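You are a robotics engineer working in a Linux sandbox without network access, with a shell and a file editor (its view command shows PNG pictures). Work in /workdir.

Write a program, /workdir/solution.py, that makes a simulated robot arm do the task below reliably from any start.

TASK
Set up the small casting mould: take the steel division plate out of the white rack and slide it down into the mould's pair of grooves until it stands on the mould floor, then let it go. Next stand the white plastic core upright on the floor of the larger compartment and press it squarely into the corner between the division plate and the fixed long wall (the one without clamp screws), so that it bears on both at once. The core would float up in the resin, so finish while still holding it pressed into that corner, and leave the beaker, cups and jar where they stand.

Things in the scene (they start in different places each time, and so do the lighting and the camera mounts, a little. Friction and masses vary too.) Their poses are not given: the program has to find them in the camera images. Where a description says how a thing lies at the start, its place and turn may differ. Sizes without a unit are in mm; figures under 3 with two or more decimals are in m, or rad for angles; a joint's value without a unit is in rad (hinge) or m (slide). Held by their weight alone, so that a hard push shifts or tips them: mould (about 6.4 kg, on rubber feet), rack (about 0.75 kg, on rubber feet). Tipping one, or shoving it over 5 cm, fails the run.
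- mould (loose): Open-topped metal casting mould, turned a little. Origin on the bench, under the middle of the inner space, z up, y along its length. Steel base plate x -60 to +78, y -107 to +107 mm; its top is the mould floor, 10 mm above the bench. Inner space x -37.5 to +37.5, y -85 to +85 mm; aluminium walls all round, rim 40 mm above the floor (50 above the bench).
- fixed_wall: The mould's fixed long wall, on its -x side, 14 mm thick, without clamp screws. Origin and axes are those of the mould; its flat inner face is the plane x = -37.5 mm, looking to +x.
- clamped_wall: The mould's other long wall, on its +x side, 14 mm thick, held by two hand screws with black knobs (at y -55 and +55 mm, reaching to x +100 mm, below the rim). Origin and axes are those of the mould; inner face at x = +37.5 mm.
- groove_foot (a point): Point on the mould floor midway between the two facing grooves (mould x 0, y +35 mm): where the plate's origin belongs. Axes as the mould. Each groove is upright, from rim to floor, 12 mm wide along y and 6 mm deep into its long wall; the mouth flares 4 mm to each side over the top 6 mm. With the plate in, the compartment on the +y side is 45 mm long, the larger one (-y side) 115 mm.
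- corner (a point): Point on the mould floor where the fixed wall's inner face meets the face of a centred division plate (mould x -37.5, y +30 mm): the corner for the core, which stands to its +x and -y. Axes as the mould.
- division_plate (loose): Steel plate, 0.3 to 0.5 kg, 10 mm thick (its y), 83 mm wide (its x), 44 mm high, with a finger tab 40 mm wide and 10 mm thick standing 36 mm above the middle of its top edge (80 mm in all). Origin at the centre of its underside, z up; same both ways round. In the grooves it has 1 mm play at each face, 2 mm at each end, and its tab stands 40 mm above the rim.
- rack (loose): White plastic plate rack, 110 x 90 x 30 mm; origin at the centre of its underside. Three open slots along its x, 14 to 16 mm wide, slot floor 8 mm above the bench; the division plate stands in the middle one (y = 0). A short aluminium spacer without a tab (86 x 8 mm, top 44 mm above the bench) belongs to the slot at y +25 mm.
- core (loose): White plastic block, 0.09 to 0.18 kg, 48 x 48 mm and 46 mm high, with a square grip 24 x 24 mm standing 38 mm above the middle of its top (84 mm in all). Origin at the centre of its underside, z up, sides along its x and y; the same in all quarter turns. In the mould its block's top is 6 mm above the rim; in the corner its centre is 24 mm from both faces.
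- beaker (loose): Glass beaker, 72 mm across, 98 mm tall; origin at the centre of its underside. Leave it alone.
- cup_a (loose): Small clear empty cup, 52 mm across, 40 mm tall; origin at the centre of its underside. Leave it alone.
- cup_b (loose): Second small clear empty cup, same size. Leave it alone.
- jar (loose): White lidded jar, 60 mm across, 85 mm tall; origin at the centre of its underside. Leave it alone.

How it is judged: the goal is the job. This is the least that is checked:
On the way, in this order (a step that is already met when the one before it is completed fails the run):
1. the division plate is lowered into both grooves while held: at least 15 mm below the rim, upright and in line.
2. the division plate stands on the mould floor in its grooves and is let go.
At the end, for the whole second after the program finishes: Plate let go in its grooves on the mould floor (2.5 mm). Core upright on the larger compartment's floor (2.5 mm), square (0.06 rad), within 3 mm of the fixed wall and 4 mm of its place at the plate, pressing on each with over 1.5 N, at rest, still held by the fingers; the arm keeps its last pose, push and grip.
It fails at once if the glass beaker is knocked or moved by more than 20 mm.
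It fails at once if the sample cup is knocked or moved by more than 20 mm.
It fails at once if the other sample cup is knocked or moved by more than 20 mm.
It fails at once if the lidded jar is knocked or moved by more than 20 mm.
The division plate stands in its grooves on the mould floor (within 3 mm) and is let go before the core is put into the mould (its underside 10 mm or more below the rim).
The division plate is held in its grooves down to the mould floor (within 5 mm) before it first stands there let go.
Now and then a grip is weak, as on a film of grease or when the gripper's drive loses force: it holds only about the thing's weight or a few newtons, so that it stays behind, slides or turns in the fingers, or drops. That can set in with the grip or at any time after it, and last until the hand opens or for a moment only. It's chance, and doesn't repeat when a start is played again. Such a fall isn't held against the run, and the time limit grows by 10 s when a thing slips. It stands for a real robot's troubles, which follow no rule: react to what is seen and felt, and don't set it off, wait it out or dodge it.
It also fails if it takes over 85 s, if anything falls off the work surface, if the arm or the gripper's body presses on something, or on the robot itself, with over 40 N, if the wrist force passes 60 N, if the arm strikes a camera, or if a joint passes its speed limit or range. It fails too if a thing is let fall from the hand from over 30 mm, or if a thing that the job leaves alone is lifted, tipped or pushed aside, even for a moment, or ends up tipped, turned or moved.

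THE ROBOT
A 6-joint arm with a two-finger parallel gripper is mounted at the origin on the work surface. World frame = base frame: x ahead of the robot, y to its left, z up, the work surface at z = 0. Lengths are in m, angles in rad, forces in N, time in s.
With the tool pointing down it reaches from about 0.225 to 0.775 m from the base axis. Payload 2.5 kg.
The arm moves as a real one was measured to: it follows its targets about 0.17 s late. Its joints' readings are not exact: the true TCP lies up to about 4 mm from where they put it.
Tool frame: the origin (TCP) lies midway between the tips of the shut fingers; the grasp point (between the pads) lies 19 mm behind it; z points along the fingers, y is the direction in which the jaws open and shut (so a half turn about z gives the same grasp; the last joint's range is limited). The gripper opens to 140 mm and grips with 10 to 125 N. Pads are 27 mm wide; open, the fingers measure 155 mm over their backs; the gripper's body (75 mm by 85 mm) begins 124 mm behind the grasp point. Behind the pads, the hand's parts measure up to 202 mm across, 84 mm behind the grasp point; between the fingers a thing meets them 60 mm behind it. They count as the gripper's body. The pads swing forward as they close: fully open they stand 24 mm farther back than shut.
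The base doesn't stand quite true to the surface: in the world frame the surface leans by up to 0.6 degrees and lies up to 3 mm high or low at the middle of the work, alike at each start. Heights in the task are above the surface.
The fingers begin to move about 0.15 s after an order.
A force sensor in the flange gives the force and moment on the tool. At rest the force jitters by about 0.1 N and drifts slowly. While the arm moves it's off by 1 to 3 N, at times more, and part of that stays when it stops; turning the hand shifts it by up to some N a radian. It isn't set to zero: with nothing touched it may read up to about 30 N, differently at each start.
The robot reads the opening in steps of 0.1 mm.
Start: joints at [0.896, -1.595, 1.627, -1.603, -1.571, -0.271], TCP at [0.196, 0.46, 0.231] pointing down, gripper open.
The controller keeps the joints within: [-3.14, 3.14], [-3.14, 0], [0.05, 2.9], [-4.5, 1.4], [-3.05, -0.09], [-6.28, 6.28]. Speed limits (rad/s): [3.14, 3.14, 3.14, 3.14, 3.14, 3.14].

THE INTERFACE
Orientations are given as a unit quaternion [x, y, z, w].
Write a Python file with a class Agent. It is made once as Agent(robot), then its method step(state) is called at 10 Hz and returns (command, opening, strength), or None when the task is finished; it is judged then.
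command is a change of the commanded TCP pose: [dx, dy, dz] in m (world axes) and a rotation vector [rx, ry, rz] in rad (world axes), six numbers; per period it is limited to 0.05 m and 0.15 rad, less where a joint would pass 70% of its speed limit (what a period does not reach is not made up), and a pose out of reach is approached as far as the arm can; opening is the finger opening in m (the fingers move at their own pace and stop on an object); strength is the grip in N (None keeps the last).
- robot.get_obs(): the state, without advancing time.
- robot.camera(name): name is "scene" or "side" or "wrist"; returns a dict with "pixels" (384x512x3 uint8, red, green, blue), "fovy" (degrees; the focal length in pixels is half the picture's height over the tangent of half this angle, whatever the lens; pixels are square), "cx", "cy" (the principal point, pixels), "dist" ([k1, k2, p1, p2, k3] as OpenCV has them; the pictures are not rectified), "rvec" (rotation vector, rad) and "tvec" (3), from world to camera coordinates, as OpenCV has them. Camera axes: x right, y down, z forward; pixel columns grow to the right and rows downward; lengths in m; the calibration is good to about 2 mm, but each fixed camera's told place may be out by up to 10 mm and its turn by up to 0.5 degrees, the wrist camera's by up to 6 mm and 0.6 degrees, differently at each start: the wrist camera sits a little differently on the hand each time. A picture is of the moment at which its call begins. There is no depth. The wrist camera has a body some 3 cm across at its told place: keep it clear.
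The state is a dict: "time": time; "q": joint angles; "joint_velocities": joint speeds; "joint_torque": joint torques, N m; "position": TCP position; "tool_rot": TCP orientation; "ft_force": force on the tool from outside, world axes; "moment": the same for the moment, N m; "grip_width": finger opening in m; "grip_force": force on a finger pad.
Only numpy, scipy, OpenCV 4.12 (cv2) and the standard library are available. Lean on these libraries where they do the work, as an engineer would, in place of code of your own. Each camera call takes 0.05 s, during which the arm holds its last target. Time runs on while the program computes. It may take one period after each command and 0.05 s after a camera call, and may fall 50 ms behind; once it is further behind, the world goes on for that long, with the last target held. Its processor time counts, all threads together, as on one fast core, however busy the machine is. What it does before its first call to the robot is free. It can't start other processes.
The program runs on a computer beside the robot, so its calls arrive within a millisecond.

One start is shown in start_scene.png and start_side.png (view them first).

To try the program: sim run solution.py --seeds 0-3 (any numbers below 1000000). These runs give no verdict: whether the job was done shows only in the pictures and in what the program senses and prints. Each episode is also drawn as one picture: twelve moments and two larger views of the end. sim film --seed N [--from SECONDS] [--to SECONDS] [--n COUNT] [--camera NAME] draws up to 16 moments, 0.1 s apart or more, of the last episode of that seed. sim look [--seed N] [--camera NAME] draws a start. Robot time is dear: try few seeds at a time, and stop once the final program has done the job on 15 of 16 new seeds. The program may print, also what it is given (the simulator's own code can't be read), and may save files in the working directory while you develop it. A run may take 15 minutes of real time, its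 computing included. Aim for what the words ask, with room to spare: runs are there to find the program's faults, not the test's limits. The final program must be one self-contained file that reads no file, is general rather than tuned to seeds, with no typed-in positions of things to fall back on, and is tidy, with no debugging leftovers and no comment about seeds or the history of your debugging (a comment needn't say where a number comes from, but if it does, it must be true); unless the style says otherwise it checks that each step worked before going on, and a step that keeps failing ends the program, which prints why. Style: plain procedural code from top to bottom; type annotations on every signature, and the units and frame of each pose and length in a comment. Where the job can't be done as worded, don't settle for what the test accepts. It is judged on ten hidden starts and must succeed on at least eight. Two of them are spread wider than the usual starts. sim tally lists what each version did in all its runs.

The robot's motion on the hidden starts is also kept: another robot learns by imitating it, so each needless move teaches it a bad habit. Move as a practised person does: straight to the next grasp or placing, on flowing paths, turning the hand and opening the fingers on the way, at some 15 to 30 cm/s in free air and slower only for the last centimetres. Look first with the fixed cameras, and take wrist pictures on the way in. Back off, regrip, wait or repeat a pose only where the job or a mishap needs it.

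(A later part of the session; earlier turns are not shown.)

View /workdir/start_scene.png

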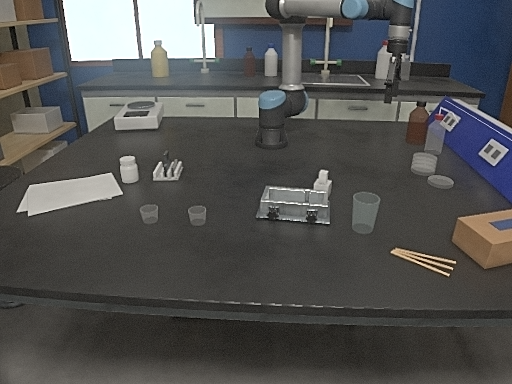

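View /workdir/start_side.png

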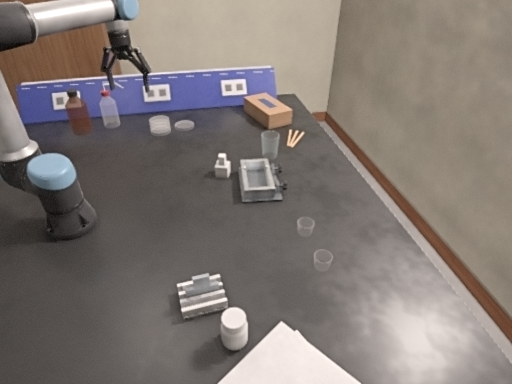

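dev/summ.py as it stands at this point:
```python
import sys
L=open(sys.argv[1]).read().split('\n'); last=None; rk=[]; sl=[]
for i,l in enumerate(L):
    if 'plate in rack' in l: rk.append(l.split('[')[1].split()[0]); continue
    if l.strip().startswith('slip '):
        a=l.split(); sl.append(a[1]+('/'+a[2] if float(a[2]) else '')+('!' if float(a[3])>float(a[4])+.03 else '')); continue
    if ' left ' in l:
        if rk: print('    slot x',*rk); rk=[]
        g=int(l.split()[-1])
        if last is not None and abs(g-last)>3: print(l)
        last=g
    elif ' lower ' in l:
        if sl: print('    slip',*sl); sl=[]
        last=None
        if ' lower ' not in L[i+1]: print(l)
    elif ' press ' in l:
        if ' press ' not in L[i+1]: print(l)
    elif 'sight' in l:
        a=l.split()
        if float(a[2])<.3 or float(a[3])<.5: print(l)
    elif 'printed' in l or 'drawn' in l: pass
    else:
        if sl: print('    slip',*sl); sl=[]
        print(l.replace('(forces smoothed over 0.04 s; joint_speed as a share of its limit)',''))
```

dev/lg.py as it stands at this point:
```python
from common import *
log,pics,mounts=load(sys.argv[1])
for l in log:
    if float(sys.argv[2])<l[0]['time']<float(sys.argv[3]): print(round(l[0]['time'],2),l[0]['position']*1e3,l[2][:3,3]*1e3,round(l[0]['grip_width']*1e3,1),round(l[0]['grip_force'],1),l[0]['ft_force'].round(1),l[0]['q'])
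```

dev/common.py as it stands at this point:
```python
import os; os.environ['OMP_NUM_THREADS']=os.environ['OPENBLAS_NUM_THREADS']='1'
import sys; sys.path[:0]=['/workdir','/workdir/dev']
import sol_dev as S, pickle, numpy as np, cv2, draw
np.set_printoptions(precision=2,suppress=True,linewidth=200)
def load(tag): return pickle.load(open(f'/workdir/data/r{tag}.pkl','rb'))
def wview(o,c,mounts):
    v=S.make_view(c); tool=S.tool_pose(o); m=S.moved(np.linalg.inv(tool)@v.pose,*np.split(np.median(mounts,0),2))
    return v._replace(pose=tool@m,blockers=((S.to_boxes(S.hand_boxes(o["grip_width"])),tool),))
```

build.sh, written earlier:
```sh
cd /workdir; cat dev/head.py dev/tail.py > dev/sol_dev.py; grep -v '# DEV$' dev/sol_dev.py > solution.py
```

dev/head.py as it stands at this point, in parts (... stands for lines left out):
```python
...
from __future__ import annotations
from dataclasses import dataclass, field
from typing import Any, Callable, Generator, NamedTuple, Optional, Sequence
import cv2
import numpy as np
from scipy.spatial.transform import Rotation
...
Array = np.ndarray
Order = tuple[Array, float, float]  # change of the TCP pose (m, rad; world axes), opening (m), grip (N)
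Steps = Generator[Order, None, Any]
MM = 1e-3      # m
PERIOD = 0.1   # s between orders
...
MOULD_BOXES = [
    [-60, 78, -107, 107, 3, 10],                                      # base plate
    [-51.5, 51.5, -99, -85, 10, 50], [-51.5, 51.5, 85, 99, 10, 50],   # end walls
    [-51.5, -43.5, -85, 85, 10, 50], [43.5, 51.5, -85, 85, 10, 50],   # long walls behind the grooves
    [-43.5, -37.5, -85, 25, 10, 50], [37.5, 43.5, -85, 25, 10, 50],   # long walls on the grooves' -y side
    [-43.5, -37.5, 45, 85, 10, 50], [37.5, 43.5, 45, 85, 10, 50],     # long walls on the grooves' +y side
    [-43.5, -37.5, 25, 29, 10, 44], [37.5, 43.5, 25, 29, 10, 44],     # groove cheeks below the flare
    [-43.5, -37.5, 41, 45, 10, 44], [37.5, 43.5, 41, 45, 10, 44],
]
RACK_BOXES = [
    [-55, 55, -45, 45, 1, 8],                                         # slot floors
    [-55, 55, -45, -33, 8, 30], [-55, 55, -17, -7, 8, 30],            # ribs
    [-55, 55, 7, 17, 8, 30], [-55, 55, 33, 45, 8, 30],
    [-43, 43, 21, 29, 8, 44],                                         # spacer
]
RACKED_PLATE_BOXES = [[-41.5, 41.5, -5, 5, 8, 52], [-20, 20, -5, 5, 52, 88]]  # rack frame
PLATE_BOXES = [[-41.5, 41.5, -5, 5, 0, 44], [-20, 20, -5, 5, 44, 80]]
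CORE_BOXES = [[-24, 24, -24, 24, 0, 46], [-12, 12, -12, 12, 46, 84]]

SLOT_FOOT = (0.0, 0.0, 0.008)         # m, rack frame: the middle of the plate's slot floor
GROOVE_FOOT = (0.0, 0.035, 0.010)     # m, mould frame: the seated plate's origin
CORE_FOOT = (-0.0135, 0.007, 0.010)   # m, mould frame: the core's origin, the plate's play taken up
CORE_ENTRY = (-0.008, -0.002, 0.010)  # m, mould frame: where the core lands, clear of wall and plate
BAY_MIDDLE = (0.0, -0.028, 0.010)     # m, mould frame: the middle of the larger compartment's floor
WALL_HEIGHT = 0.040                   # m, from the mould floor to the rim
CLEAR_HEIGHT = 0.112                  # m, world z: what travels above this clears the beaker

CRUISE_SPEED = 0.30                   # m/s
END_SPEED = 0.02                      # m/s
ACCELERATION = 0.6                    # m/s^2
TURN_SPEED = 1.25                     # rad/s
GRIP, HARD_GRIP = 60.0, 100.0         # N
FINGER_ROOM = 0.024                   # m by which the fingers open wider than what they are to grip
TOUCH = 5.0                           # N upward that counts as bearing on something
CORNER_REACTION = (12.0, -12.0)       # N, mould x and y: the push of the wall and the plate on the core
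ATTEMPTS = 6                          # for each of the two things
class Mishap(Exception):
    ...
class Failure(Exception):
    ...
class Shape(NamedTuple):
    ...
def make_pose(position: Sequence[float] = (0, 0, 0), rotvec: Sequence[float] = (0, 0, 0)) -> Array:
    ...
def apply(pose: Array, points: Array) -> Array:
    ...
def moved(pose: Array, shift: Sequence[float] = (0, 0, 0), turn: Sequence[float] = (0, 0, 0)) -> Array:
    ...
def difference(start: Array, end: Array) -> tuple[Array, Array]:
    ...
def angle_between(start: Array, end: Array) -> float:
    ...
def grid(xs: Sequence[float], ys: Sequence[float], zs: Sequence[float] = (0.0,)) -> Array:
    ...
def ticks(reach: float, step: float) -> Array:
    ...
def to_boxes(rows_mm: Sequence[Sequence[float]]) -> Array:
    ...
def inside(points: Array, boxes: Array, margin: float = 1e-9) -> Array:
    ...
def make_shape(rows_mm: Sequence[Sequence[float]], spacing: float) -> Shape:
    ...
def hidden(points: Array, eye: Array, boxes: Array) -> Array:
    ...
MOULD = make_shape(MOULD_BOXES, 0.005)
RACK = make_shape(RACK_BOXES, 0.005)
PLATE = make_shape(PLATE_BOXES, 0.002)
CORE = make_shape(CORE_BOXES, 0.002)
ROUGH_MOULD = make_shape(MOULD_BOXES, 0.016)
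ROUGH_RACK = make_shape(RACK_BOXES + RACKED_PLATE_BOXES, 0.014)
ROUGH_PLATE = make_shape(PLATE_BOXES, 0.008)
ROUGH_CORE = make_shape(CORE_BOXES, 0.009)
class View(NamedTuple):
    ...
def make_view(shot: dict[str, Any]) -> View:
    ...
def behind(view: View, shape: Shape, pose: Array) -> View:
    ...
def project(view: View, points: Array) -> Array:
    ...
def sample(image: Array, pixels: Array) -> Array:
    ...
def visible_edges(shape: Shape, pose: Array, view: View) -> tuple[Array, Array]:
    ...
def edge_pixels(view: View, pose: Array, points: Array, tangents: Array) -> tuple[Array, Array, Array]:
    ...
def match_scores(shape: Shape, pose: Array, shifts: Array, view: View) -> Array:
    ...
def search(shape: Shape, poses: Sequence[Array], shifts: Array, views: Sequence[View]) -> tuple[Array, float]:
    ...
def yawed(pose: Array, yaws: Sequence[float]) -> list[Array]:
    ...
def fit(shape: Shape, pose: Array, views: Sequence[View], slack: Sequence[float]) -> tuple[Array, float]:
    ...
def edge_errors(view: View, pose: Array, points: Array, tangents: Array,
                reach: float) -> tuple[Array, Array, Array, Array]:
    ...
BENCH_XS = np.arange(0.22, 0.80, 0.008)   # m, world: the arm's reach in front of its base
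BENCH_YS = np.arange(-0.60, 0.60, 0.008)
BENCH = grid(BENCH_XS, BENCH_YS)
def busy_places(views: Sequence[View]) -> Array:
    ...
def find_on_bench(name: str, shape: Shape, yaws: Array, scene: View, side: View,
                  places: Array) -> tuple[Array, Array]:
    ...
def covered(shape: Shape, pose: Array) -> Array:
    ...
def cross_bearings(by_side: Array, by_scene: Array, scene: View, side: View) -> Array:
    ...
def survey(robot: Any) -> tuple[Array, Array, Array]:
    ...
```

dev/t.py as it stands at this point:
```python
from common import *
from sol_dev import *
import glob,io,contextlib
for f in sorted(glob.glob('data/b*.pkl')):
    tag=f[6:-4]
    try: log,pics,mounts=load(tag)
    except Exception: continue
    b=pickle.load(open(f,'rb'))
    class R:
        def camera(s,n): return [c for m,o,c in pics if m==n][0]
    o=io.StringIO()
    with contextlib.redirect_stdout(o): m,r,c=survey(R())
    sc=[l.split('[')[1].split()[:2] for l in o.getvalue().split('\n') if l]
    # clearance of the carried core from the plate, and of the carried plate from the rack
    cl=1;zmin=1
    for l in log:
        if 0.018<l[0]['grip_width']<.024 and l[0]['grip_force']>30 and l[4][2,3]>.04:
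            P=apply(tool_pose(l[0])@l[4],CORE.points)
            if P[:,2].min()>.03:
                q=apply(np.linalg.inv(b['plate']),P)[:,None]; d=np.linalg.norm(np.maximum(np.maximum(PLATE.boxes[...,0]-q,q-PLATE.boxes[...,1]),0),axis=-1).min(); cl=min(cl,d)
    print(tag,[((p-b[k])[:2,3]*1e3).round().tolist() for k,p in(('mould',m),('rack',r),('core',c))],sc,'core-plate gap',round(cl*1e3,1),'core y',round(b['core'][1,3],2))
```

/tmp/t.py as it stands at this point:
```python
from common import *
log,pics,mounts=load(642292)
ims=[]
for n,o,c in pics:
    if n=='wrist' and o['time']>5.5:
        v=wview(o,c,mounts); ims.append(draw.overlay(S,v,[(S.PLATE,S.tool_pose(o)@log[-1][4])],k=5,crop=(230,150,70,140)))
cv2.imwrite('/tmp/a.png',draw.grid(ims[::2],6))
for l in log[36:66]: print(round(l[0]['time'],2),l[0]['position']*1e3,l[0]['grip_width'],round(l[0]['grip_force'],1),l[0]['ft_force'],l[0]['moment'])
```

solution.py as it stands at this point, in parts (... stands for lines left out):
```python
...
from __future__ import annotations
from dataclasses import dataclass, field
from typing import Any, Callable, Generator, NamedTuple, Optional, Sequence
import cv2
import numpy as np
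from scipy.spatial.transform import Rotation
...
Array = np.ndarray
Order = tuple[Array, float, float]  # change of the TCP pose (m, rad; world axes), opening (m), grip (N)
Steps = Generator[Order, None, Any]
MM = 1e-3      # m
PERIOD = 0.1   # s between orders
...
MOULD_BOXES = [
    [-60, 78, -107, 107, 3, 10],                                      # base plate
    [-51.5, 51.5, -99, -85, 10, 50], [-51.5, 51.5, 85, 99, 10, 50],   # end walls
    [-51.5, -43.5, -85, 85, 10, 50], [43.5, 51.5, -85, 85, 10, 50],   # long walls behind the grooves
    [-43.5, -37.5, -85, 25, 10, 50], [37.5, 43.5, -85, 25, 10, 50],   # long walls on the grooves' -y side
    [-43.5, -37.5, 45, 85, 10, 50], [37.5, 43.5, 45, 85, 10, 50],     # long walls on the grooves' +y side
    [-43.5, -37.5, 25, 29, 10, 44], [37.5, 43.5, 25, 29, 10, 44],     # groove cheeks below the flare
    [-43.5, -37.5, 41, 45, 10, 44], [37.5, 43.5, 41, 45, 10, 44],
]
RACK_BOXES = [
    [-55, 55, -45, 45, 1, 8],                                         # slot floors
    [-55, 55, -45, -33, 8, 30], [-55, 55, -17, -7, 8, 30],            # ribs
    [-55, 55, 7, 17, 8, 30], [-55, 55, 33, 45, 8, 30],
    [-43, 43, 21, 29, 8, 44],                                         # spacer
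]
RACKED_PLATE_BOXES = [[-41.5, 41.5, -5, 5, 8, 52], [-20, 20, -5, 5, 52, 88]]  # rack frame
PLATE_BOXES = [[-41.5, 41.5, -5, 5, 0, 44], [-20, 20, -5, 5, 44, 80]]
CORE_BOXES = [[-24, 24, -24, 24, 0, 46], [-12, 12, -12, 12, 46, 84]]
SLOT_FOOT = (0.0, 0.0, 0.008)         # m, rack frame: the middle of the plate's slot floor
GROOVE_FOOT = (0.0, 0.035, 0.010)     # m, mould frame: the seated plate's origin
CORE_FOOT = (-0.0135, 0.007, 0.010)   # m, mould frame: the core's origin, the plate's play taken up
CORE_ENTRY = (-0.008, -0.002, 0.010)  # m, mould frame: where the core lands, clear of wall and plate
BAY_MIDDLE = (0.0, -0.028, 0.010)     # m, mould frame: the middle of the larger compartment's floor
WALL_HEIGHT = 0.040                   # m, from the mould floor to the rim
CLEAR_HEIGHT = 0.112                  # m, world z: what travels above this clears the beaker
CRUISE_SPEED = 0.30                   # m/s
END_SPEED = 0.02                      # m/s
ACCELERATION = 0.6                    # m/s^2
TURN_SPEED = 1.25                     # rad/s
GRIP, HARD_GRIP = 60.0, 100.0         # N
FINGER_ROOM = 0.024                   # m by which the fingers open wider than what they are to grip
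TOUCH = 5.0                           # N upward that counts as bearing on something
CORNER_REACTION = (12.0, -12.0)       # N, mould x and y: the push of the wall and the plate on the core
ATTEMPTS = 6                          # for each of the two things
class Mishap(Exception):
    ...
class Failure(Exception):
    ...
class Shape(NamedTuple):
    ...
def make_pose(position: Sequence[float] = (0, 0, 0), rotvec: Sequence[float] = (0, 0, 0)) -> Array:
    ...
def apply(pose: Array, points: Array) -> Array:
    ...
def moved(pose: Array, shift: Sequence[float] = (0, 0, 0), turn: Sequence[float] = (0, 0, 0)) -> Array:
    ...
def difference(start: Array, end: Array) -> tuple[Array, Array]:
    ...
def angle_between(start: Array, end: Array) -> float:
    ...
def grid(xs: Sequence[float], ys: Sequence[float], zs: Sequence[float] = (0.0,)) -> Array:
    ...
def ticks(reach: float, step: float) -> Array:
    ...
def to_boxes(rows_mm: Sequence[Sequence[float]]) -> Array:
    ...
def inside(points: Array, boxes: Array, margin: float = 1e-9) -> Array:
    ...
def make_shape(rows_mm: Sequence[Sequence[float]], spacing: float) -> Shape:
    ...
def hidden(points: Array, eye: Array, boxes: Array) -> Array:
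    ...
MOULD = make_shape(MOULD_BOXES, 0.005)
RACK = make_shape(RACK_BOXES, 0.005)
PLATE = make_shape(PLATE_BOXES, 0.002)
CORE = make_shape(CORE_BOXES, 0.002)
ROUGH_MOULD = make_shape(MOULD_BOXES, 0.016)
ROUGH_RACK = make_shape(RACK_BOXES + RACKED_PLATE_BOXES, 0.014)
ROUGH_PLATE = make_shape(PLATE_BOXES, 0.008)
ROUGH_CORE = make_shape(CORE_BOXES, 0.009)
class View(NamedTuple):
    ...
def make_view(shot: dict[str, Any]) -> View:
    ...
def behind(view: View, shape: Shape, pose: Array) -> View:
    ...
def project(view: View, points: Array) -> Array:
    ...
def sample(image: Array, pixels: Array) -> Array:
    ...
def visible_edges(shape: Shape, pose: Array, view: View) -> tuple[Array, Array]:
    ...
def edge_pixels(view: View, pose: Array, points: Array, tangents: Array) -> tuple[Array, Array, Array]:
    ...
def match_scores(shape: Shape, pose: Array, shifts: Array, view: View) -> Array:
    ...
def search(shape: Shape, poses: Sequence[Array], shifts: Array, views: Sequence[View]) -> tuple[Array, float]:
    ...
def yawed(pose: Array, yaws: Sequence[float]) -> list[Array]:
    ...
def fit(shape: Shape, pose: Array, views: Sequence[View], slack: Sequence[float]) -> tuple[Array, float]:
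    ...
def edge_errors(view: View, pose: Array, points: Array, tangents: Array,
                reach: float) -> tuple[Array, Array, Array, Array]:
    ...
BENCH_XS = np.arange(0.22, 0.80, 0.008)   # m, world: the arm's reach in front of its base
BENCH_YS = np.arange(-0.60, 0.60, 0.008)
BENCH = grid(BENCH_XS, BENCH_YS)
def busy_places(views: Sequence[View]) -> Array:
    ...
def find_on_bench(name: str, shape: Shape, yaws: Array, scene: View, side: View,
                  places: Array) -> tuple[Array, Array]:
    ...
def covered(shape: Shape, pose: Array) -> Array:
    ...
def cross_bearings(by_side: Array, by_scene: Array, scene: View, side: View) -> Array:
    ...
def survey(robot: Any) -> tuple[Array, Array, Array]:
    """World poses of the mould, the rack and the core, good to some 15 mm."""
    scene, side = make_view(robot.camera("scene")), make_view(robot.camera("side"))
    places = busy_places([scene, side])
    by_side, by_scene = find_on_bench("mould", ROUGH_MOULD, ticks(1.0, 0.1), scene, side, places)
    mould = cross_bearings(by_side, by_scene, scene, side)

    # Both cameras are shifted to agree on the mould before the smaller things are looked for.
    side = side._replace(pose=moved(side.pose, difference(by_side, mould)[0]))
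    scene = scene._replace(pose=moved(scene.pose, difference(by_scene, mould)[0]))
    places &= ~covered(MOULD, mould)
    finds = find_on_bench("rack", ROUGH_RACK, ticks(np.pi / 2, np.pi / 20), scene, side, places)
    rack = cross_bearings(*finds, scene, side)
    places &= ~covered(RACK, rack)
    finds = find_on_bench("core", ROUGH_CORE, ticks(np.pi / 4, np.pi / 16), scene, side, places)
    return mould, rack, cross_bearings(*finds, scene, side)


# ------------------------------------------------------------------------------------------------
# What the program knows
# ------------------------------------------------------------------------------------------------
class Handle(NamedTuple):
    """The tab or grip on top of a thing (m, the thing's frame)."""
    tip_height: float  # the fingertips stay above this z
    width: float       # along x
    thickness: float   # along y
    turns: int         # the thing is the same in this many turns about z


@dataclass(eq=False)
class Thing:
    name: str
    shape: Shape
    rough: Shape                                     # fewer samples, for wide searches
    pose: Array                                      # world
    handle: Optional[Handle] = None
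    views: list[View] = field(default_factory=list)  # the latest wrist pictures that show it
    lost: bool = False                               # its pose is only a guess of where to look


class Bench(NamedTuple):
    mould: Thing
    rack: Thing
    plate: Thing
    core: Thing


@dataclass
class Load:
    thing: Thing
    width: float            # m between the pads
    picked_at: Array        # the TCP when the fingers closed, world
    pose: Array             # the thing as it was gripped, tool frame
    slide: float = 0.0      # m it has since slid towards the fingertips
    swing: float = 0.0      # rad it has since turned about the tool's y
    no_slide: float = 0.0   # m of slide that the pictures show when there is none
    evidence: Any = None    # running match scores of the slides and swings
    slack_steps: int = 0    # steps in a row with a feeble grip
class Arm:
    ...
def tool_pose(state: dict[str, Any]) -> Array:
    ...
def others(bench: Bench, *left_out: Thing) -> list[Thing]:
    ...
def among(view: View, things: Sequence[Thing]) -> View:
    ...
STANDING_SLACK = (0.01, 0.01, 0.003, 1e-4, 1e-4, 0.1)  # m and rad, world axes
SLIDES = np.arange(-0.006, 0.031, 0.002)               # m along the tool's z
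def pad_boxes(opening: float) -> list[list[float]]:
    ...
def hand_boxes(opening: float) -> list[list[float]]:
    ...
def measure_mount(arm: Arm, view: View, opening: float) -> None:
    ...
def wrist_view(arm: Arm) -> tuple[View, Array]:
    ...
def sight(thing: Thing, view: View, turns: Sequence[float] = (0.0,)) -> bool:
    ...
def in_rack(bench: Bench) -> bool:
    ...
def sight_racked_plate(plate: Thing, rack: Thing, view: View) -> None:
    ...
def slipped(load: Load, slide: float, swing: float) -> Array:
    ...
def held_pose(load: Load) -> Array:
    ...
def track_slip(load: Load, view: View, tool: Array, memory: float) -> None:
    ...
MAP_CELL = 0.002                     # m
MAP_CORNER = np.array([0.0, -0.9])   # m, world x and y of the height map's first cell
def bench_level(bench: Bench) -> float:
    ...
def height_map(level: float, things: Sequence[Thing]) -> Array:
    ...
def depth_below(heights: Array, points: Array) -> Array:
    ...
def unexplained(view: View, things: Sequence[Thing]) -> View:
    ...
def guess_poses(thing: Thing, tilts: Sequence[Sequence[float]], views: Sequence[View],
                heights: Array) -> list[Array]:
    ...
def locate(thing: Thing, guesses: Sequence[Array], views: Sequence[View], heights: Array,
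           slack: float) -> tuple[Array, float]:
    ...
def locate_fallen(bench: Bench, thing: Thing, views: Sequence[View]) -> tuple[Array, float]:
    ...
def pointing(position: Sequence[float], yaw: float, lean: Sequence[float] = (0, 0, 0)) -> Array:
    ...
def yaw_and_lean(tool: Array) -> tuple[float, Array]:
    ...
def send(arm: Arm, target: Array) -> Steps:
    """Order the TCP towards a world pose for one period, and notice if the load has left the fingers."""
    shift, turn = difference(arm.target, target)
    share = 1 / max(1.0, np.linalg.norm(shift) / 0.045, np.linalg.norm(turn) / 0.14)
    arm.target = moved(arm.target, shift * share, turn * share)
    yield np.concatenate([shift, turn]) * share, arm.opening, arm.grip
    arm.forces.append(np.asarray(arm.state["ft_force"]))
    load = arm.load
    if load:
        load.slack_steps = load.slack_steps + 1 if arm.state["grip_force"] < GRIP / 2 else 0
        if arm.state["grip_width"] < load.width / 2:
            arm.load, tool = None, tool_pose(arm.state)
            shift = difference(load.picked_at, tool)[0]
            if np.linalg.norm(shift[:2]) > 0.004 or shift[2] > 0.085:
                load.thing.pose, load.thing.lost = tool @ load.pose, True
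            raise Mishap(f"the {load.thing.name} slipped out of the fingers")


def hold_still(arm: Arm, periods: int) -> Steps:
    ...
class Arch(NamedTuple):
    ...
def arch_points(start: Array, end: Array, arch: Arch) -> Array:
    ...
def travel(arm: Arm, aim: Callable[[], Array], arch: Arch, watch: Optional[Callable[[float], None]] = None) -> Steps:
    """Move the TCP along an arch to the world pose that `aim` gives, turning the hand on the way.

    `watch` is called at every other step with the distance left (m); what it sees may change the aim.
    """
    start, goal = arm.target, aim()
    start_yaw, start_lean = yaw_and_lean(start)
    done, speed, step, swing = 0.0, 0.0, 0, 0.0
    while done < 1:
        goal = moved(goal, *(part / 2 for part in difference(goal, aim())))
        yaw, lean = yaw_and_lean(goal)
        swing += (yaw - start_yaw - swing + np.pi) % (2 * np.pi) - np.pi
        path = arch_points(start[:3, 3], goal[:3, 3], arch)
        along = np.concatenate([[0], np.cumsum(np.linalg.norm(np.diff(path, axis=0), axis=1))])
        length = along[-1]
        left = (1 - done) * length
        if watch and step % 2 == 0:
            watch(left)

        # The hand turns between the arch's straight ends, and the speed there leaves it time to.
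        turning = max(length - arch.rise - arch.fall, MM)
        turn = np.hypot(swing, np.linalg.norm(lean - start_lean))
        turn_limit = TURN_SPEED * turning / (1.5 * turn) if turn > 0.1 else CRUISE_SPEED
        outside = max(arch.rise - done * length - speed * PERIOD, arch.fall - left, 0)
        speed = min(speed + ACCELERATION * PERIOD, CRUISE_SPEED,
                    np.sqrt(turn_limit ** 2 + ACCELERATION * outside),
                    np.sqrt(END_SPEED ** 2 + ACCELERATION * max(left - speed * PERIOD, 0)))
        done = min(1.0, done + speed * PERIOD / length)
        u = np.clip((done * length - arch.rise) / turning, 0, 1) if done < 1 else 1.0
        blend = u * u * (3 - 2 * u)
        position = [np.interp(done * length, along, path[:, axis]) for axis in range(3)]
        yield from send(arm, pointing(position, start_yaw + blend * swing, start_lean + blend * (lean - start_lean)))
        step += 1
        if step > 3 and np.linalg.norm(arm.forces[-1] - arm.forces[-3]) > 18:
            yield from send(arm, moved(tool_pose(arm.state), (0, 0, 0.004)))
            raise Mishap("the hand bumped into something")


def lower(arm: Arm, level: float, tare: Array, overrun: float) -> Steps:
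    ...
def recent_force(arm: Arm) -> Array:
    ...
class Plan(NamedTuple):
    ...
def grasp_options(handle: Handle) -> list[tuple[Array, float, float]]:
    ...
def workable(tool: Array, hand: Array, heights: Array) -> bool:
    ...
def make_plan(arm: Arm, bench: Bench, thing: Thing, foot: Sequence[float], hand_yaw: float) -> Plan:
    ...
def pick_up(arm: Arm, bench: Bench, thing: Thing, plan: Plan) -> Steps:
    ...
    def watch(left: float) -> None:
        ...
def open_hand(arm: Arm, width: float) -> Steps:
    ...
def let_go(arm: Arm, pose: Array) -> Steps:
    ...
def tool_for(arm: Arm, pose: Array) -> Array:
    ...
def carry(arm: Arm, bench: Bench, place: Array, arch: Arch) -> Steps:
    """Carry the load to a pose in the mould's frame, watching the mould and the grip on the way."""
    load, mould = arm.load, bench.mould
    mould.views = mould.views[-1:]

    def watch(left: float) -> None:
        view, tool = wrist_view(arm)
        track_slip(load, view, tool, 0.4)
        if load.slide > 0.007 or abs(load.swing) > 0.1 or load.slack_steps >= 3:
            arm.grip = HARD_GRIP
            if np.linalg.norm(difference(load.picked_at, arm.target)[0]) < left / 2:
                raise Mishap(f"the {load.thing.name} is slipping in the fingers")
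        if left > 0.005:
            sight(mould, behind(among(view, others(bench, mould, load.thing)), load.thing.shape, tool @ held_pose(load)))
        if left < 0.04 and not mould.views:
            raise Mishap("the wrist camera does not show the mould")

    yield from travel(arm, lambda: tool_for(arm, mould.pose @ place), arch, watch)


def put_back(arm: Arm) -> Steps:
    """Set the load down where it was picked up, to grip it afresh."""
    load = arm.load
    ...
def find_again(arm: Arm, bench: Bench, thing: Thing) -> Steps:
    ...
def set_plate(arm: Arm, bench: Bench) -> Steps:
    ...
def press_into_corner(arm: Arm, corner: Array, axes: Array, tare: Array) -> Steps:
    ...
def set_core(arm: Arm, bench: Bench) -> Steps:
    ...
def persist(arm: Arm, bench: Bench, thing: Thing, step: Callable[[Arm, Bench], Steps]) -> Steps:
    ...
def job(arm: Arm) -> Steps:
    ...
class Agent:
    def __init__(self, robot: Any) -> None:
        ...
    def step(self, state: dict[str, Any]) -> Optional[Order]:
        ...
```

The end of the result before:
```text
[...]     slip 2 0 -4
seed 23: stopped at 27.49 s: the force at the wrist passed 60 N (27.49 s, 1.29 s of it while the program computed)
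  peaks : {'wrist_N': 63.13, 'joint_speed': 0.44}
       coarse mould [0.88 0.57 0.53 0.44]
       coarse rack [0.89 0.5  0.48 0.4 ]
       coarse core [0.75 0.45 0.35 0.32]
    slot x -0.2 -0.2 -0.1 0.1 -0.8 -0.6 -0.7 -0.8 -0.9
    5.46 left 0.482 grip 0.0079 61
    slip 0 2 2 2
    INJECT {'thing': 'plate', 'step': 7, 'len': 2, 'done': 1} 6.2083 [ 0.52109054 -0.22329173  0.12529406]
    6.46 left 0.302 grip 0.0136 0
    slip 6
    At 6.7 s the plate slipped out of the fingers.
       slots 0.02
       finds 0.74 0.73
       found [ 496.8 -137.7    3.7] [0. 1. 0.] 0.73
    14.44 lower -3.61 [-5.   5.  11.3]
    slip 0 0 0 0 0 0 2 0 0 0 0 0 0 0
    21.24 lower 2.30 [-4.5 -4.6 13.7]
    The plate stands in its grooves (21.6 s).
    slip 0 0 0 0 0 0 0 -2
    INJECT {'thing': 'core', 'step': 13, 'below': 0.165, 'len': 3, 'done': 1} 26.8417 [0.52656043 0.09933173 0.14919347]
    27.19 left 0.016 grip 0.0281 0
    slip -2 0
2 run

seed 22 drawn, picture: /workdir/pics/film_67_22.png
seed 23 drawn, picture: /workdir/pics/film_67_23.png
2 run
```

```bash
cd /workdir; python3 - <<'E'
s=open('dev/tail.py').read()
def rep(a,b):
    global s
    assert a in s,a
    s=s.replace(a,b)
rep('''            arm.load, tool = None, tool_pose(arm.state)
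''','''            arm.load, arm.opening, tool = None, load.width + FINGER_ROOM, tool_pose(arm.state)
''')
rep('''            raise Mishap(f"the {load.thing.name} slipped out of the fingers")''','''            # A hand on its way down must not follow the thing and strike it.
            yield from send(arm, moved(arm.target, (0, 0, max(0.0, tool[2, 3] + 0.02 - arm.target[2, 3]))))
            raise Mishap(f"the {load.thing.name} slipped out of the fingers")''')
rep('''    mould.views = mould.views[-1:]

''','''    mould.views = mould.views[-1:]

    def aim() -> Array:
        goal = tool_for(arm, mould.pose @ place)
        if (load.slack_steps or load.slide > 0.007) and np.linalg.norm(difference(arm.target, goal)[0][:2]) < 0.1:
            load.headroom = 0.035
        return moved(goal, (0, 0, load.headroom))

''')
rep("yield from travel(arm, lambda: tool_for(arm, mould.pose @ place), arch, watch)","yield from travel(arm, aim, arch, watch)")
rep('''    slack_steps: int = 0 ''','''    headroom: float = 0.0   # m by which to stop short of the goal, as it may hang lower than is known
    slack_steps: int = 0 ''')
rep('''        outside = max(arch.rise - done * length - speed * PERIOD, arch.fall - left, 0)
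        speed = min(speed + ACCELERATION * PERIOD, CRUISE_SPEED,
                    np.sqrt(turn_limit ** 2 + ACCELERATION * outside),
                    np.sqrt(END_SPEED ** 2 + ACCELERATION * max(left - speed * PERIOD, 0)))
''','''        outside = max(arch.rise - done * length - speed * PERIOD, arch.fall - left, 0)
        ahead = left - speed * PERIOD
        speed = min(speed + ACCELERATION * PERIOD, CRUISE_SPEED,
                    np.sqrt(turn_limit ** 2 + ACCELERATION * outside),
                    np.sqrt(FALL_SPEED ** 2 + ACCELERATION * max(ahead - arch.fall, 0)),
                    np.sqrt(END_SPEED ** 2 + ACCELERATION * max(ahead, 0)))
''')
open('dev/tail.py','w').write(s)
s=open('dev/head.py').read()
rep("END_SPEED = 0.02 ","FALL_SPEED = 0.15                     # m/s, on the straight way down\nEND_SPEED = 0.02 ")
open('dev/head.py','w').write(s)
E
sh dev/build.sh
echo '[{"thing":"core","step":13,"below":0.165,"len":3}]' > dev/inject.json
sim run dev/rec.py --seeds 22-23 > /tmp/o2.txt; python3 dev/summ.py /tmp/o2.txt | grep -v coarse; tail -3 /tmp/o2.txt
```

```text
seed 22: ran (36.84 s, 2.34 s of it while the program computed)
  peaks : {'wrist_N': 17.01, 'joint_speed': 0.46}
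    slot x -2.6 -1.3 -0.7 -0.8 -2. -2.1 -2.5 -2.9 -3.4 -4. -4. -4.
    slip 0 0 0 0 0 0 0 0 0 0 0 0
    10.16 lower -5.41 [-0.9 -0.5  0.2]
    At 10.4 s the plate slid in the fingers before it bore on the mould floor.
    slip 0 2 2 2 2 2
    16.36 lower 1.39 [-1.1 -1.5  9.4]
    The plate stands in its grooves (16.7 s).
    slip 0 0 0 0 0 0 0 0 0 2
    INJECT {'thing': 'core', 'step': 13, 'below': 0.165, 'len': 3, 'done': 1} 22.3583 [0.610534   0.01800192 0.1641923 ]
    22.61 left 0.039 grip 0.0276 0
    slip 2 0
    At 23.1 s the core slipped out of the fingers.
       stable 0.35
       finds 0.35 0.35
       found [630.6  28.8   7.1] [-0.  0.  1.] 0.35
    31.84 left 0.024 grip 0.0220 61
    slip 0 0 0
    33.59 lower -2.47 [-3.1  0.9 10.2]
    35.49 press [-1.1   1.72 -2.17] [ 11.3 -11.3   6.4]
    slip -2
    The core is held pressed into the corner (35.5 s).
    tag 862326 max cpu [0.15 0.16 0.85 5.62]
seed 23: ran (32.67 s, 1.02 s of it while the program computed)
  peaks : {'wrist_N': 17.72, 'joint_speed': 0.44}
    slot x -0.1 -0.2 -0.2 0. -0.5 -0.6 -0.6 -0.7 -0.7
    slip 0 2 2 2 0 0 0 0 0 0 0 0 2
    11.25 lower 4.17 [-2.7 -0.7 10.6]
    The plate stands in its grooves (11.6 s).
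    slip 0 0 0 0 0 0 0 0 0
    INJECT {'thing': 'core', 'step': 13, 'below': 0.165, 'len': 3, 'done': 1} 16.75 [0.52682256 0.09973879 0.15927483]
    17.00 left 0.033 grip 0.0276 0
    slip 0 0
    At 17.5 s the core slipped out of the fingers.
       finds 0.45 0.45
       found [527.   95.2   6.8] [-0.  0.  1.] 0.45
    26.07 left 0.187 grip 0.0221 61
    slip 0 0 0 0 0 0 0 0 0
    29.62 lower -1.75 [-2.5  0.6  9.3]
    31.32 press [-0.46  0.41 -1.55] [ 10.5 -12.2   7.7]
    slip 0
    The core is held pressed into the corner (31.3 s).
    tag 863628 max cpu [0.14 0.14 0.81 1.74]
2 run

seed 22 drawn, picture: /workdir/pics/film_69_22.png
seed 23 drawn, picture: /workdir/pics/film_69_23.png
2 run
```

```bash
cd /workdir; awk '/^seed 22: /{f=1} f' /tmp/o2.txt | head -100 | cut -c1-90 | grep -v -E "slip|coarse"; python3 dev/lg.py 862326 9.4 10.5 | cut -c1-95
```

```text
seed 22: ran (36.84 s, 2.34 s of it while the program computed)
  peaks (forces smoothed over 0.04 s; joint_speed as a share of its limit): {'wrist_N': 17
  printed:
       sight rack 0.54 0.68 [498.8 371.8  -3.2] -0.003
       plate in rack [-2.6 -0.7  8. ] 255 255
       sight rack 0.55 0.76 [501.7 370.1  -7.9] 0.004
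       plate in rack [-1.3 -1.3  8. ] 264 264
       sight rack 0.55 0.81 [502.8 369.  -11.3] 0.005
       plate in rack [-0.7 -1.5  8. ] 267 267
       sight rack 0.54 0.81 [502.5 369.  -11.7] 0.005
       plate in rack [-0.8 -1.4  8. ] 268 268
       sight rack 0.53 0.77 [501.5 369.8 -10.3] 0.006
       plate in rack [-2. -1.  8.] 269 269
       sight rack 0.54 0.74 [500.  370.4  -7.8] 0.006
       plate in rack [-2.1 -1.   8. ] 271 271
       sight rack 0.57 0.71 [500.8 370.9  -4.6] 0.0
       plate in rack [-2.5 -1.1  8. ] 224 224
       sight rack 0.61 0.84 [500.9 370.6  -5.4] 0.003
       plate in rack [-2.9 -1.   8. ] 246 246
       sight rack 0.61 0.73 [500.6 370.6  -6.7] 0.002
       plate in rack [-3.4 -0.9  8. ] 270 270
       sight rack 0.59 0.73 [500.2 370.5  -9. ] 0.004
       plate in rack [-4.  -0.8  8. ] 180 180
       sight rack 0.57 0.75 [500.  370.5 -10.4] 0.002
       plate in rack [-4.  -0.9  8. ] 178 178
       sight rack 0.56 0.70 [499.7 370.5  -9.8] 0.003
       plate in rack [-4.  -0.9  8. ] 176 176
    3.66 left 0.449 grip 0.0085 60
    3.91 left 0.431 grip 0.0085 59
    4.16 left 0.389 grip 0.0085 59
    4.41 left 0.329 grip 0.0085 59
    4.66 left 0.269 grip 0.0085 59
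    4.91 left 0.209 grip 0.0085 59
       sight mould 0.48 0.66 [618.9  26.4  -2.7] 0.129
    5.16 left 0.151 grip 0.0085 59
       sight mould 0.51 0.68 [618.9  25.9  -3.2] 0.128
    5.41 left 0.100 grip 0.0085 59
       sight mould 0.51 0.70 [618.9  25.8  -3.1] 0.127
    5.66 left 0.060 grip 0.0085 59
       sight mould 0.49 0.68 [619.1  25.9  -3.2] 0.127
    5.91 left 0.031 grip 0.0085 59
       sight mould 0.50 0.67 [619.2  26.   -2.8] 0.127
    6.16 left 0.012 grip 0.0085 59
       sight mould 0.54 0.78 [619.   25.9  -2.7] 0.126
    6.41 left 0.003 grip 0.0085 59
    6.66 lower 48.21 [ 0.  -0.2  0.1]
    6.76 lower 46.52 [-0.1  0.2 -0. ]
    6.86 lower 44.82 [ 0.6 -0.6 -0.3]
    6.96 lower 43.05 [ 0.3  0.8 -0.2]
    7.06 lower 41.26 [ 0.3  0.5 -0.7]
    7.16 lower 39.46 [-0.5  0.1  0.3]
    7.26 lower 37.67 [ 0.  -0.1 -0.4]
    7.36 lower 35.87 [-0.6  0.3 -0.4]
    7.46 lower 34.07 [ 0.2  0.4 -0.9]
    7.56 lower 32.26 [-0.8  0.4 -0.1]
    7.66 lower 30.47 [-0.2  0.6 -0.6]
    7.76 lower 28.67 [-0.3  1.5 -0.3]
    7.86 lower 26.87 [-0.4  0.9  0.1]
    7.96 lower 25.09 [-0.   0.6  0. ]
    8.06 lower 23.29 [-0.3  0.1  0.1]
    8.16 lower 21.48 [-0.5 -0.   0.3]
    8.26 lower 19.68 [0.1 0.1 0. ]
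    8.36 lower 17.88 [ 0.1 -0.2  0. ]
    8.46 lower 16.08 [-0.6  0.2 -0.4]
    8.56 lower 14.28 [-1.2 -0.7 -0.6]
    8.66 lower 12.48 [-0.2 -0.1 -0.3]
    8.76 lower 10.68 [-0.9 -0.5  0.1]
    8.86 lower 8.87 [-1.2 -0.6  0.7]
    8.96 lower 7.09 [-0.  -0.3  0.4]
    9.06 lower 5.42 [-0.5 -0.5  0.2]
    9.16 lower 3.99 [-0.5 -0.   0.6]
    9.26 lower 2.84 [-0.1 -0.7  0.3]
    9.36 lower 1.84 [ 0.  -0.4 -0.1]
    9.46 lower 0.91 [ 0.3 -0.9  0.4]
    9.56 lower -0.00 [ 0.  -0.6  0.4]
    9.66 lower -0.91 [ 0.1 -0.3  0.2]
    9.76 lower -1.81 [-0.9 -0.6  0.7]
    9.86 lower -2.70 [-1.2 -0.2  0.4]
    9.96 lower -3.61 [-0.3 -0.7  0.6]
    10.06 lower -4.51 [-0.1 -1.   0.6]
    10.16 lower -5.41 [-0.9 -0.5  0.2]
    At 10.4 s the plate slid in the fingers before it bore on the mould floor.
       sight plate 0.46 0.79 [615.9  60.5   7.5] 0.129
       sight plate 0.49 0.94 [615.7  60.6   7.1] 0.129
       sight plate 0.46 0.87 [615.7  60.7   6.7] 0.128
9.46 [614.77  60.58  55.25] [615.08  60.7   53.27] 8.5 59.0 [ -2.4  -6.1 -13. ] [-0.12 -1.22  1
9.56 [614.76  60.58  54.34] [615.08  60.7   52.37] 8.5 59.0 [ -2.7  -5.8 -13. ] [-0.12 -1.22  1
9.66 [614.76  60.57  53.43] [615.08  60.7   51.47] 8.5 59.0 [ -2.7  -5.5 -13.1] [-0.12 -1.22  1
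9.76 [614.75  60.57  52.53] [615.08  60.7   50.57] 8.5 59.0 [ -3.6  -5.8 -12.6] [-0.12 -1.22  1
9.86 [614.75  60.56  51.64] [615.08  60.7   49.67] 8.5 59.0 [ -3.9  -5.4 -13. ] [-0.12 -1.21  1
9.96 [614.74  60.56  50.73] [615.08  60.7   48.77] 8.5 59.0 [ -3.   -5.9 -12.8] [-0.12 -1.21  1
10.06 [614.74  60.55  49.83] [615.08  60.7   47.87] 8.5 59.0 [ -2.9  -6.2 -12.8] [-0.12 -1.21  
10.16 [614.74  60.55  48.93] [615.08  60.7   47.87] 8.5 59.0 [ -3.6  -5.7 -13.2] [-0.12 -1.21  
10.26 [614.72  60.55  48.09] [615.08  60.7   47.87] 8.5 59.0 [ -3.4  -5.9 -13.4] [-0.12 -1.21  
10.36 [614.91  60.64  47.83] [615.08  60.7   53.87] 18.4 0.0 [ -2.3  -5.4 -10.5] [-0.12 -1.21
```

```bash
cd /workdir; cat > dev/t.py <<'E'
from common import *
from sol_dev import *
import glob
ims=[];res={}
for f in sorted(glob.glob('data/b*.pkl')):
    tag=f[6:-4]
    try: log,pics,mounts=load(tag)
    except Exception: continue
    b=pickle.load(open(f,'rb')); W=[(o,c) for n,o,c in pics if n=='wrist']
    k=[i for i,(o,c) in enumerate(W) if o['grip_force']>1][0]; zs=[]
    for o,c in W[max(k-8,0):k]:
        v=wview(o,c,mounts); pl=b['rack']@make_pose(SLOT_FOOT); v=behind(v,PLATE,pl)
        p=b['rack'].copy(); p[2,3]=-.003
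        p,_=search(RACK,[p],grid(ticks(.004,.001),ticks(.004,.001)),[v]); q,sh=fit(RACK,p,[v],STANDING_SLACK); q,sh=fit(RACK,q,[v],STANDING_SLACK); zs.append(round(q[2,3]*1e3,1).item())
        p,sh=fit(RACK,p,[v],(.01,.01,1e-6,1e-4,1e-4,.1))
        if o is W[k-2][0]:
            if tag in('862326','863628','544316'): ims.append(draw.overlay(S,v,[(RACK,p)],k=5,pad=66))
        pts,tg=visible_edges(RACK,p,v)
        if len(pts)<20: continue
        pu,er,co,le=edge_errors(v,p,pts,tg,2.)
        for P,T,u,e,c_ in zip(pts,tg,pu,er,co):
            if c_>8 and T[2]==0:
                ax=1 if T[0] else 0; d=u[:3]@p[:3,ax]
                res.setdefault(('xy'[ax],round(P[ax]*1e3),round(P[2]*1e3)),[]).append(e/d*1e3)
    print(tag,zs)
for k in sorted(res):
    if len(res[k])>150: print(k,len(res[k]),np.percentile(res[k],[25,50,75]).round(2))
cv2.imwrite('/tmp/a.png',draw.grid(ims,3))
E
python3 dev/t.py
```

View /tmp/a.png

```text
339064 [-3.2, -3.2, -4.2, -4.3, -4.8, -4.2, -4.2, -4.4]
421534 [-4.1, -4.7, -4.1, -3.3, -3.5, -3.0, -3.7, -3.6]
437922 [-5.3, -5.0, -2.4, -8.4, -6.1, -5.1, -3.5, -4.0]
483290 [-3.8, -5.4, -4.0, -3.9, -4.4, -3.5, -3.5, -3.0]
517993 [-7.1, -4.5, -4.2, -4.3, -3.4, -3.1, -3.3, -3.2]
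536674 [-4.6, -5.5, -3.0, -2.1, -4.3, -4.1, -3.1, -3.3]
544316 [-3.7, -3.2, -2.9, -1.9, -2.7, -2.5, -2.6, -2.5]
591123 [-5.5, -3.9, -3.4, -4.0, -1.7, -4.6, -0.9, -1.0]
598155 [-5.0, -4.4, -2.9, -2.8, -4.0, -4.3, -3.8, -3.7]
633520 [-0.4, -3.8, -3.9, -4.5, -3.4, -4.0, -3.8, -3.7]
660558 [-5.2, -4.0, -2.1, -2.7, -2.9, -1.6, -1.6, -1.6]
669201 [-5.6, -5.4, -4.2, -2.1, -2.3, -2.4, -2.2, -2.3]
670028 [-5.0, -2.2, -2.4, -2.9, -3.8, -3.5, -3.7, -3.2]
801955 [-3.8, -1.9, -2.9, -3.0, -3.3, -3.2, -2.4, -2.7]
817665 [-1.0, -1.6, -1.9, -2.5, -3.1, -2.4, -1.7, -1.5]
862326 [-3.3, -3.6, -1.3, -5.1, -0.5, -3.2, -2.8, -7.3]
863628 [-3.8, -4.0, -2.8, -3.0, -2.8, -2.8, -2.7, -2.5]
950372 [-5.3, -3.7, -3.0, -3.3, -3.4, -3.2, -3.5, -3.0]
('x', -55, 1) 310 [-0.04  0.15  0.5 ]
('x', -55, 8) 590 [-0.55 -0.17  0.04]
('x', -55, 30) 760 [-0.3  -0.03  0.26]
('x', 43, 44) 225 [-0.03  0.17  0.51]
('x', 55, 1) 1546 [-0.53 -0.24 -0.05]
('x', 55, 8) 1184 [0.01 0.21 0.5 ]
('x', 55, 30) 1045 [-0.03  0.13  0.45]
('y', -45, 30) 2371 [1.58 1.83 2.01]
('y', -33, 8) 1823 [-0.94 -0.27  0.1 ]
('y', -33, 30) 2352 [-0.11  0.08  0.44]
('y', -17, 30) 2403 [-0.12  0.09  0.4 ]
('y', -7, 8) 1090 [-0.97 -0.49 -0.13]
('y', -7, 30) 1622 [-0.4  -0.02  0.3 ]
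('y', 7, 8) 1374 [-0.27  0.24  0.63]
('y', 7, 30) 2607 [-0.26  0.11  0.45]
('y', 17, 8) 446 [-0.69 -0.15  0.52]
('y', 17, 30) 2665 [-0.33 -0.05  0.24]
('y', 21, 8) 1247 [-0.09  0.22  0.91]
('y', 21, 44) 1900 [-0.49 -0.14  0.06]
('y', 29, 8) 369 [-0.58  0.1   0.9 ]
('y', 29, 44) 1932 [-0.19  0.08  0.46]
('y', 33, 8) 1239 [-0.88 -0.09  0.7 ]
('y', 33, 30) 2438 [-0.36 -0.03  0.25]
('y', 45, 1) 822 [-0.79 -0.27  0.03]
('y', 45, 30) 2409 [-1.8  -1.58 -1.32]
```

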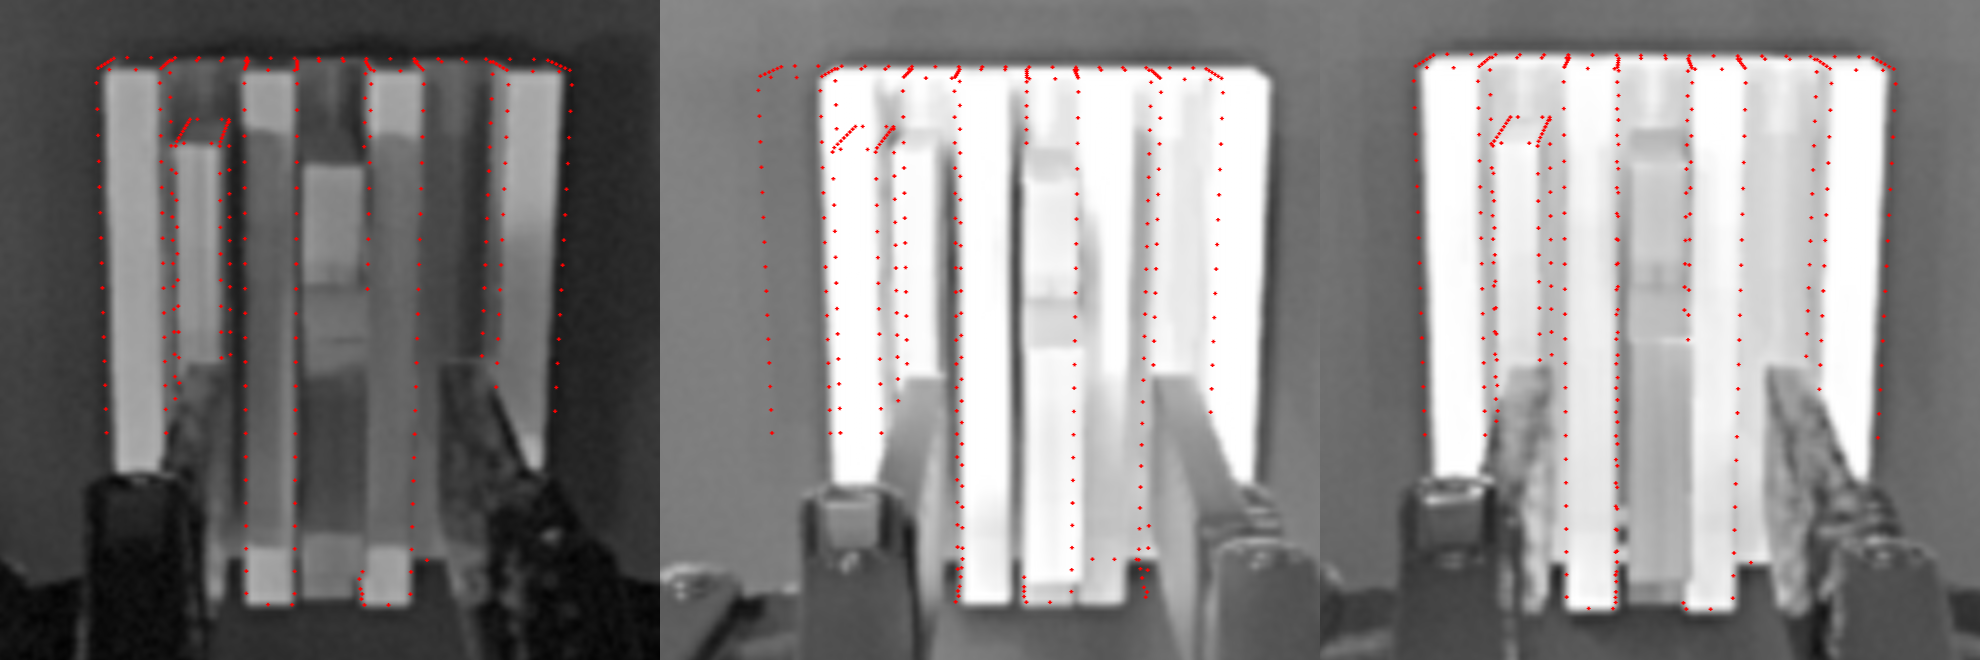

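```bash
cd /workdir; sed -i 's/\[-55, 55, -45, -33, 8, 30\]/[-55, 55, -43, -33, 8, 30]/; s/\[-55, 55, 33, 45, 8, 30\]/[-55, 55, 33, 43, 8, 30]/' dev/head.py; sh dev/build.sh
cat > dev/t.py <<'E'
from common import *
from sol_dev import *
import glob,io,contextlib
res={}
for f in sorted(glob.glob('data/b*.pkl')):
    tag=f[6:-4]
    try: log,pics,mounts=load(tag)
    except Exception: continue
    b=pickle.load(open(f,'rb')); W=[(o,c) for n,o,c in pics if n=='wrist']
    k=[i for i,(o,c) in enumerate(W) if o['grip_force']>1][0]; zs=[]
    class R:
        def camera(s,n): return [c for m,o,c in pics if m==n][0]
    with contextlib.redirect_stdout(io.StringIO()):
        m,r,c=survey(R()); rack=Thing('rack',RACK,RACK,r); pl=Thing('plate',PLATE,PLATE,r@make_pose(SLOT_FOOT)); xs=[]
        for o,c in W[:k]:
            sight_racked_plate(pl,rack,wview(o,c,mounts)); zs.append(round(rack.pose[2,3]*1e3,1).item()); xs.append(round((np.linalg.inv(rack.pose)@pl.pose)[0,3]*1e3,1).item())
    mz=[]
    for o,c in W[k:]:
        if np.linalg.norm((o['position']-b['mould'][:3,3])[:2])>.06: continue
        v=wview(o,c,mounts); p,_=fit(MOULD,b['mould'],[v],STANDING_SLACK); q,_=fit(MOULD,p,[v],STANDING_SLACK); mz.append(q[2,3]*1e3)
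        p=moved(q,(0,0,-.003-q[2,3])); p,_=fit(MOULD,p,[v],(.01,.01,1e-6,1e-4,1e-4,.1))
        pts,tg=visible_edges(MOULD,p,v)
        if len(pts)<20: continue
        pu,er,co,le=edge_errors(v,p,pts,tg,2.5)
        for P,T,u,e,c_ in zip(pts,tg,pu,er,co):
            if c_>8 and T[2]==0:
                ax=1 if T[0] else 0; d=u[:3]@p[:3,ax]
                res.setdefault(('xy'[ax],round(P[ax]*1e3,1).item(),round(P[2]*1e3)),[]).append(e/d*1e3)
    print(tag,'rack z',zs[-6:],'x',xs[-6:],'mould z',np.percentile(mz,[10,50,90]).round(1) if mz else '')
for k in sorted(res):
    if len(res[k])>400: print(k,len(res[k]),np.percentile(res[k],[25,50,75]).round(2))
E
python3 dev/t.py
```

```text
339064 rack z [-2.1, -2.6, -3.1, -3.2, -3.2, -3.5] x [-4.5, -4.5, -4.5, -4.4, -4.5, -4.5] mould z [-4.7 -4.1 -3.9]
421534 rack z [-3.6, -3.7, -3.4, -2.9, -2.6, -2.8] x [-5.5, -6.3, -6.4, -6.2, -6.3, -6.6] mould z [-5.  -3.6 -3.1]
437922 rack z [-0.3, -0.4, 1.6, -0.7, -3.0, -3.7] x [6.4, 6.7, 5.1, 6.0, 7.7, 7.8] mould z [-9.2 -7.2 -5.3]
483290 rack z [-5.0, -5.0, -4.8, -3.7, -3.2, -2.9] x [5.2, 4.8, 4.7, 4.7, 4.9, 4.9] mould z [-4.6 -4.6 -4.6]
517993 rack z [-1.0, -1.9, -1.7, -2.2, -2.7, -2.8] x [7.7, 8.0, 8.0, 8.0, 8.3, 8.2] mould z [-5.3 -4.4 -4. ]
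536674 rack z [-5.7, -4.9, -4.3, -3.6, -2.7, -2.6] x [4.2, 4.3, 3.9, 3.9, 4.1, 4.0] mould z [-4.7 -4.3 -3.2]
544316 rack z [-1.9, -1.7, -1.6, -1.6, -1.6, -1.7] x [-0.6, -1.0, -1.1, -1.0, -1.0, -0.9] mould z [-3.6 -3.2 -2.8]
591123 rack z [-2.7, -2.9, -3.1, -3.3, -3.3, -3.3] x [5.5, 5.6, 5.6, 5.6, 5.5, 5.5] mould z [-5.1 -4.3 -3.9]
598155 rack z [-4.4, -4.2, -3.6, -3.2, -3.0, -3.1] x [2.3, 2.1, 2.9, 3.0, 2.9, 2.9] mould z [-7.3 -6.1 -4.3]
633520 rack z [0.3, 0.6, -2.1, -3.3, -3.4, -3.4] x [-2.1, 0.5, 1.8, 1.7, 1.8, 2.1] mould z [-6.6 -4.8 -4.1]
660558 rack z [-3.7, -3.1, -2.1, -1.3, -0.9, -0.8] x [4.0, 3.8, 3.8, 3.9, 3.9, 4.0] mould z [-3.4 -2.8 -2.3]
669201 rack z [-3.8, -3.3, -3.0, -2.2, -1.8, -2.1] x [-1.0, -0.9, -0.9, -1.0, -0.9, -0.9] mould z [-7.4 -6.4 -4.6]
670028 rack z [-0.2, -0.2, -0.5, -1.0, -2.5, -2.4] x [6.1, 6.9, 6.5, 6.6, 6.6, 6.6] mould z [-5.7 -4.3 -3.4]
801955 rack z [-1.5, -2.1, -2.0, -2.4, -2.6, -2.7] x [-4.4, -4.4, -4.6, -4.6, -4.5, -4.3] mould z [-5.9 -4.3 -3.1]
817665 rack z [0.1, -0.6, -1.8, -2.4, -2.4, -2.0] x [-3.5, -3.4, -3.5, -3.4, -3.3, -3.3] mould z [-5.3 -4.4 -2.9]
862326 rack z [-2.1, -2.1, -1.0, -0.6, -0.6, -0.8] x [-2.4, -2.6, -2.7, -2.6, -2.6, -2.6] mould z [-3.1 -2.3 -1.8]
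863628 rack z [-2.0, -2.1, -1.9, -1.6, -1.4, -1.4] x [0.1, -0.6, -0.6, -0.5, -0.4, -0.6] mould z [-7.2 -3.7 -2.4]
950372 rack z [-3.3, -2.6, -2.4, -2.4, -2.5, -2.3] x [-3.2, -4.0, -3.9, -3.8, -3.9, -3.8] mould z [-6.  -4.2 -3.7]
('x', -60.0, 10) 3317 [0.05 0.41 0.82]
('x', -51.5, 50) 5183 [-0.62 -0.18  0.27]
('x', -43.5, 50) 464 [-0.36  0.    0.43]
('x', -37.5, 10) 3657 [-0.9  -0.4   0.09]
('x', -37.5, 50) 4262 [-0.18  0.09  0.41]
('x', 37.5, 10) 2015 [-0.31  0.02  0.45]
('x', 37.5, 50) 8387 [0.04 0.39 0.8 ]
('x', 43.5, 50) 789 [0.1  0.4  0.66]
('x', 51.5, 10) 4387 [-1.37 -0.18  0.19]
('x', 51.5, 50) 10152 [-0.26  0.02  0.26]
('x', 78.0, 3) 4942 [-0.3  -0.11 -0.01]
('x', 78.0, 10) 11037 [-0.35 -0.07  0.05]
('y', -107.0, 10) 5123 [-0.    0.14  0.44]
('y', -99.0, 50) 4958 [1.6  1.99 2.26]
('y', -85.0, 10) 2823 [-1.08 -0.57 -0.12]
('y', -85.0, 50) 4417 [-0.36 -0.01  0.33]
('y', 25.0, 50) 491 [-0.61 -0.22  0.11]
('y', 29.0, 44) 467 [-1.45 -0.14  0.58]
('y', 45.0, 50) 409 [-0.36 -0.05  0.26]
('y', 85.0, 10) 2071 [-0.03  0.3   0.74]
('y', 85.0, 50) 3006 [-0.34 -0.05  0.21]
('y', 99.0, 50) 3640 [-2.1  -1.7  -1.03]
('y', 107.0, 10) 1491 [-0.43 -0.13  0.04]
```

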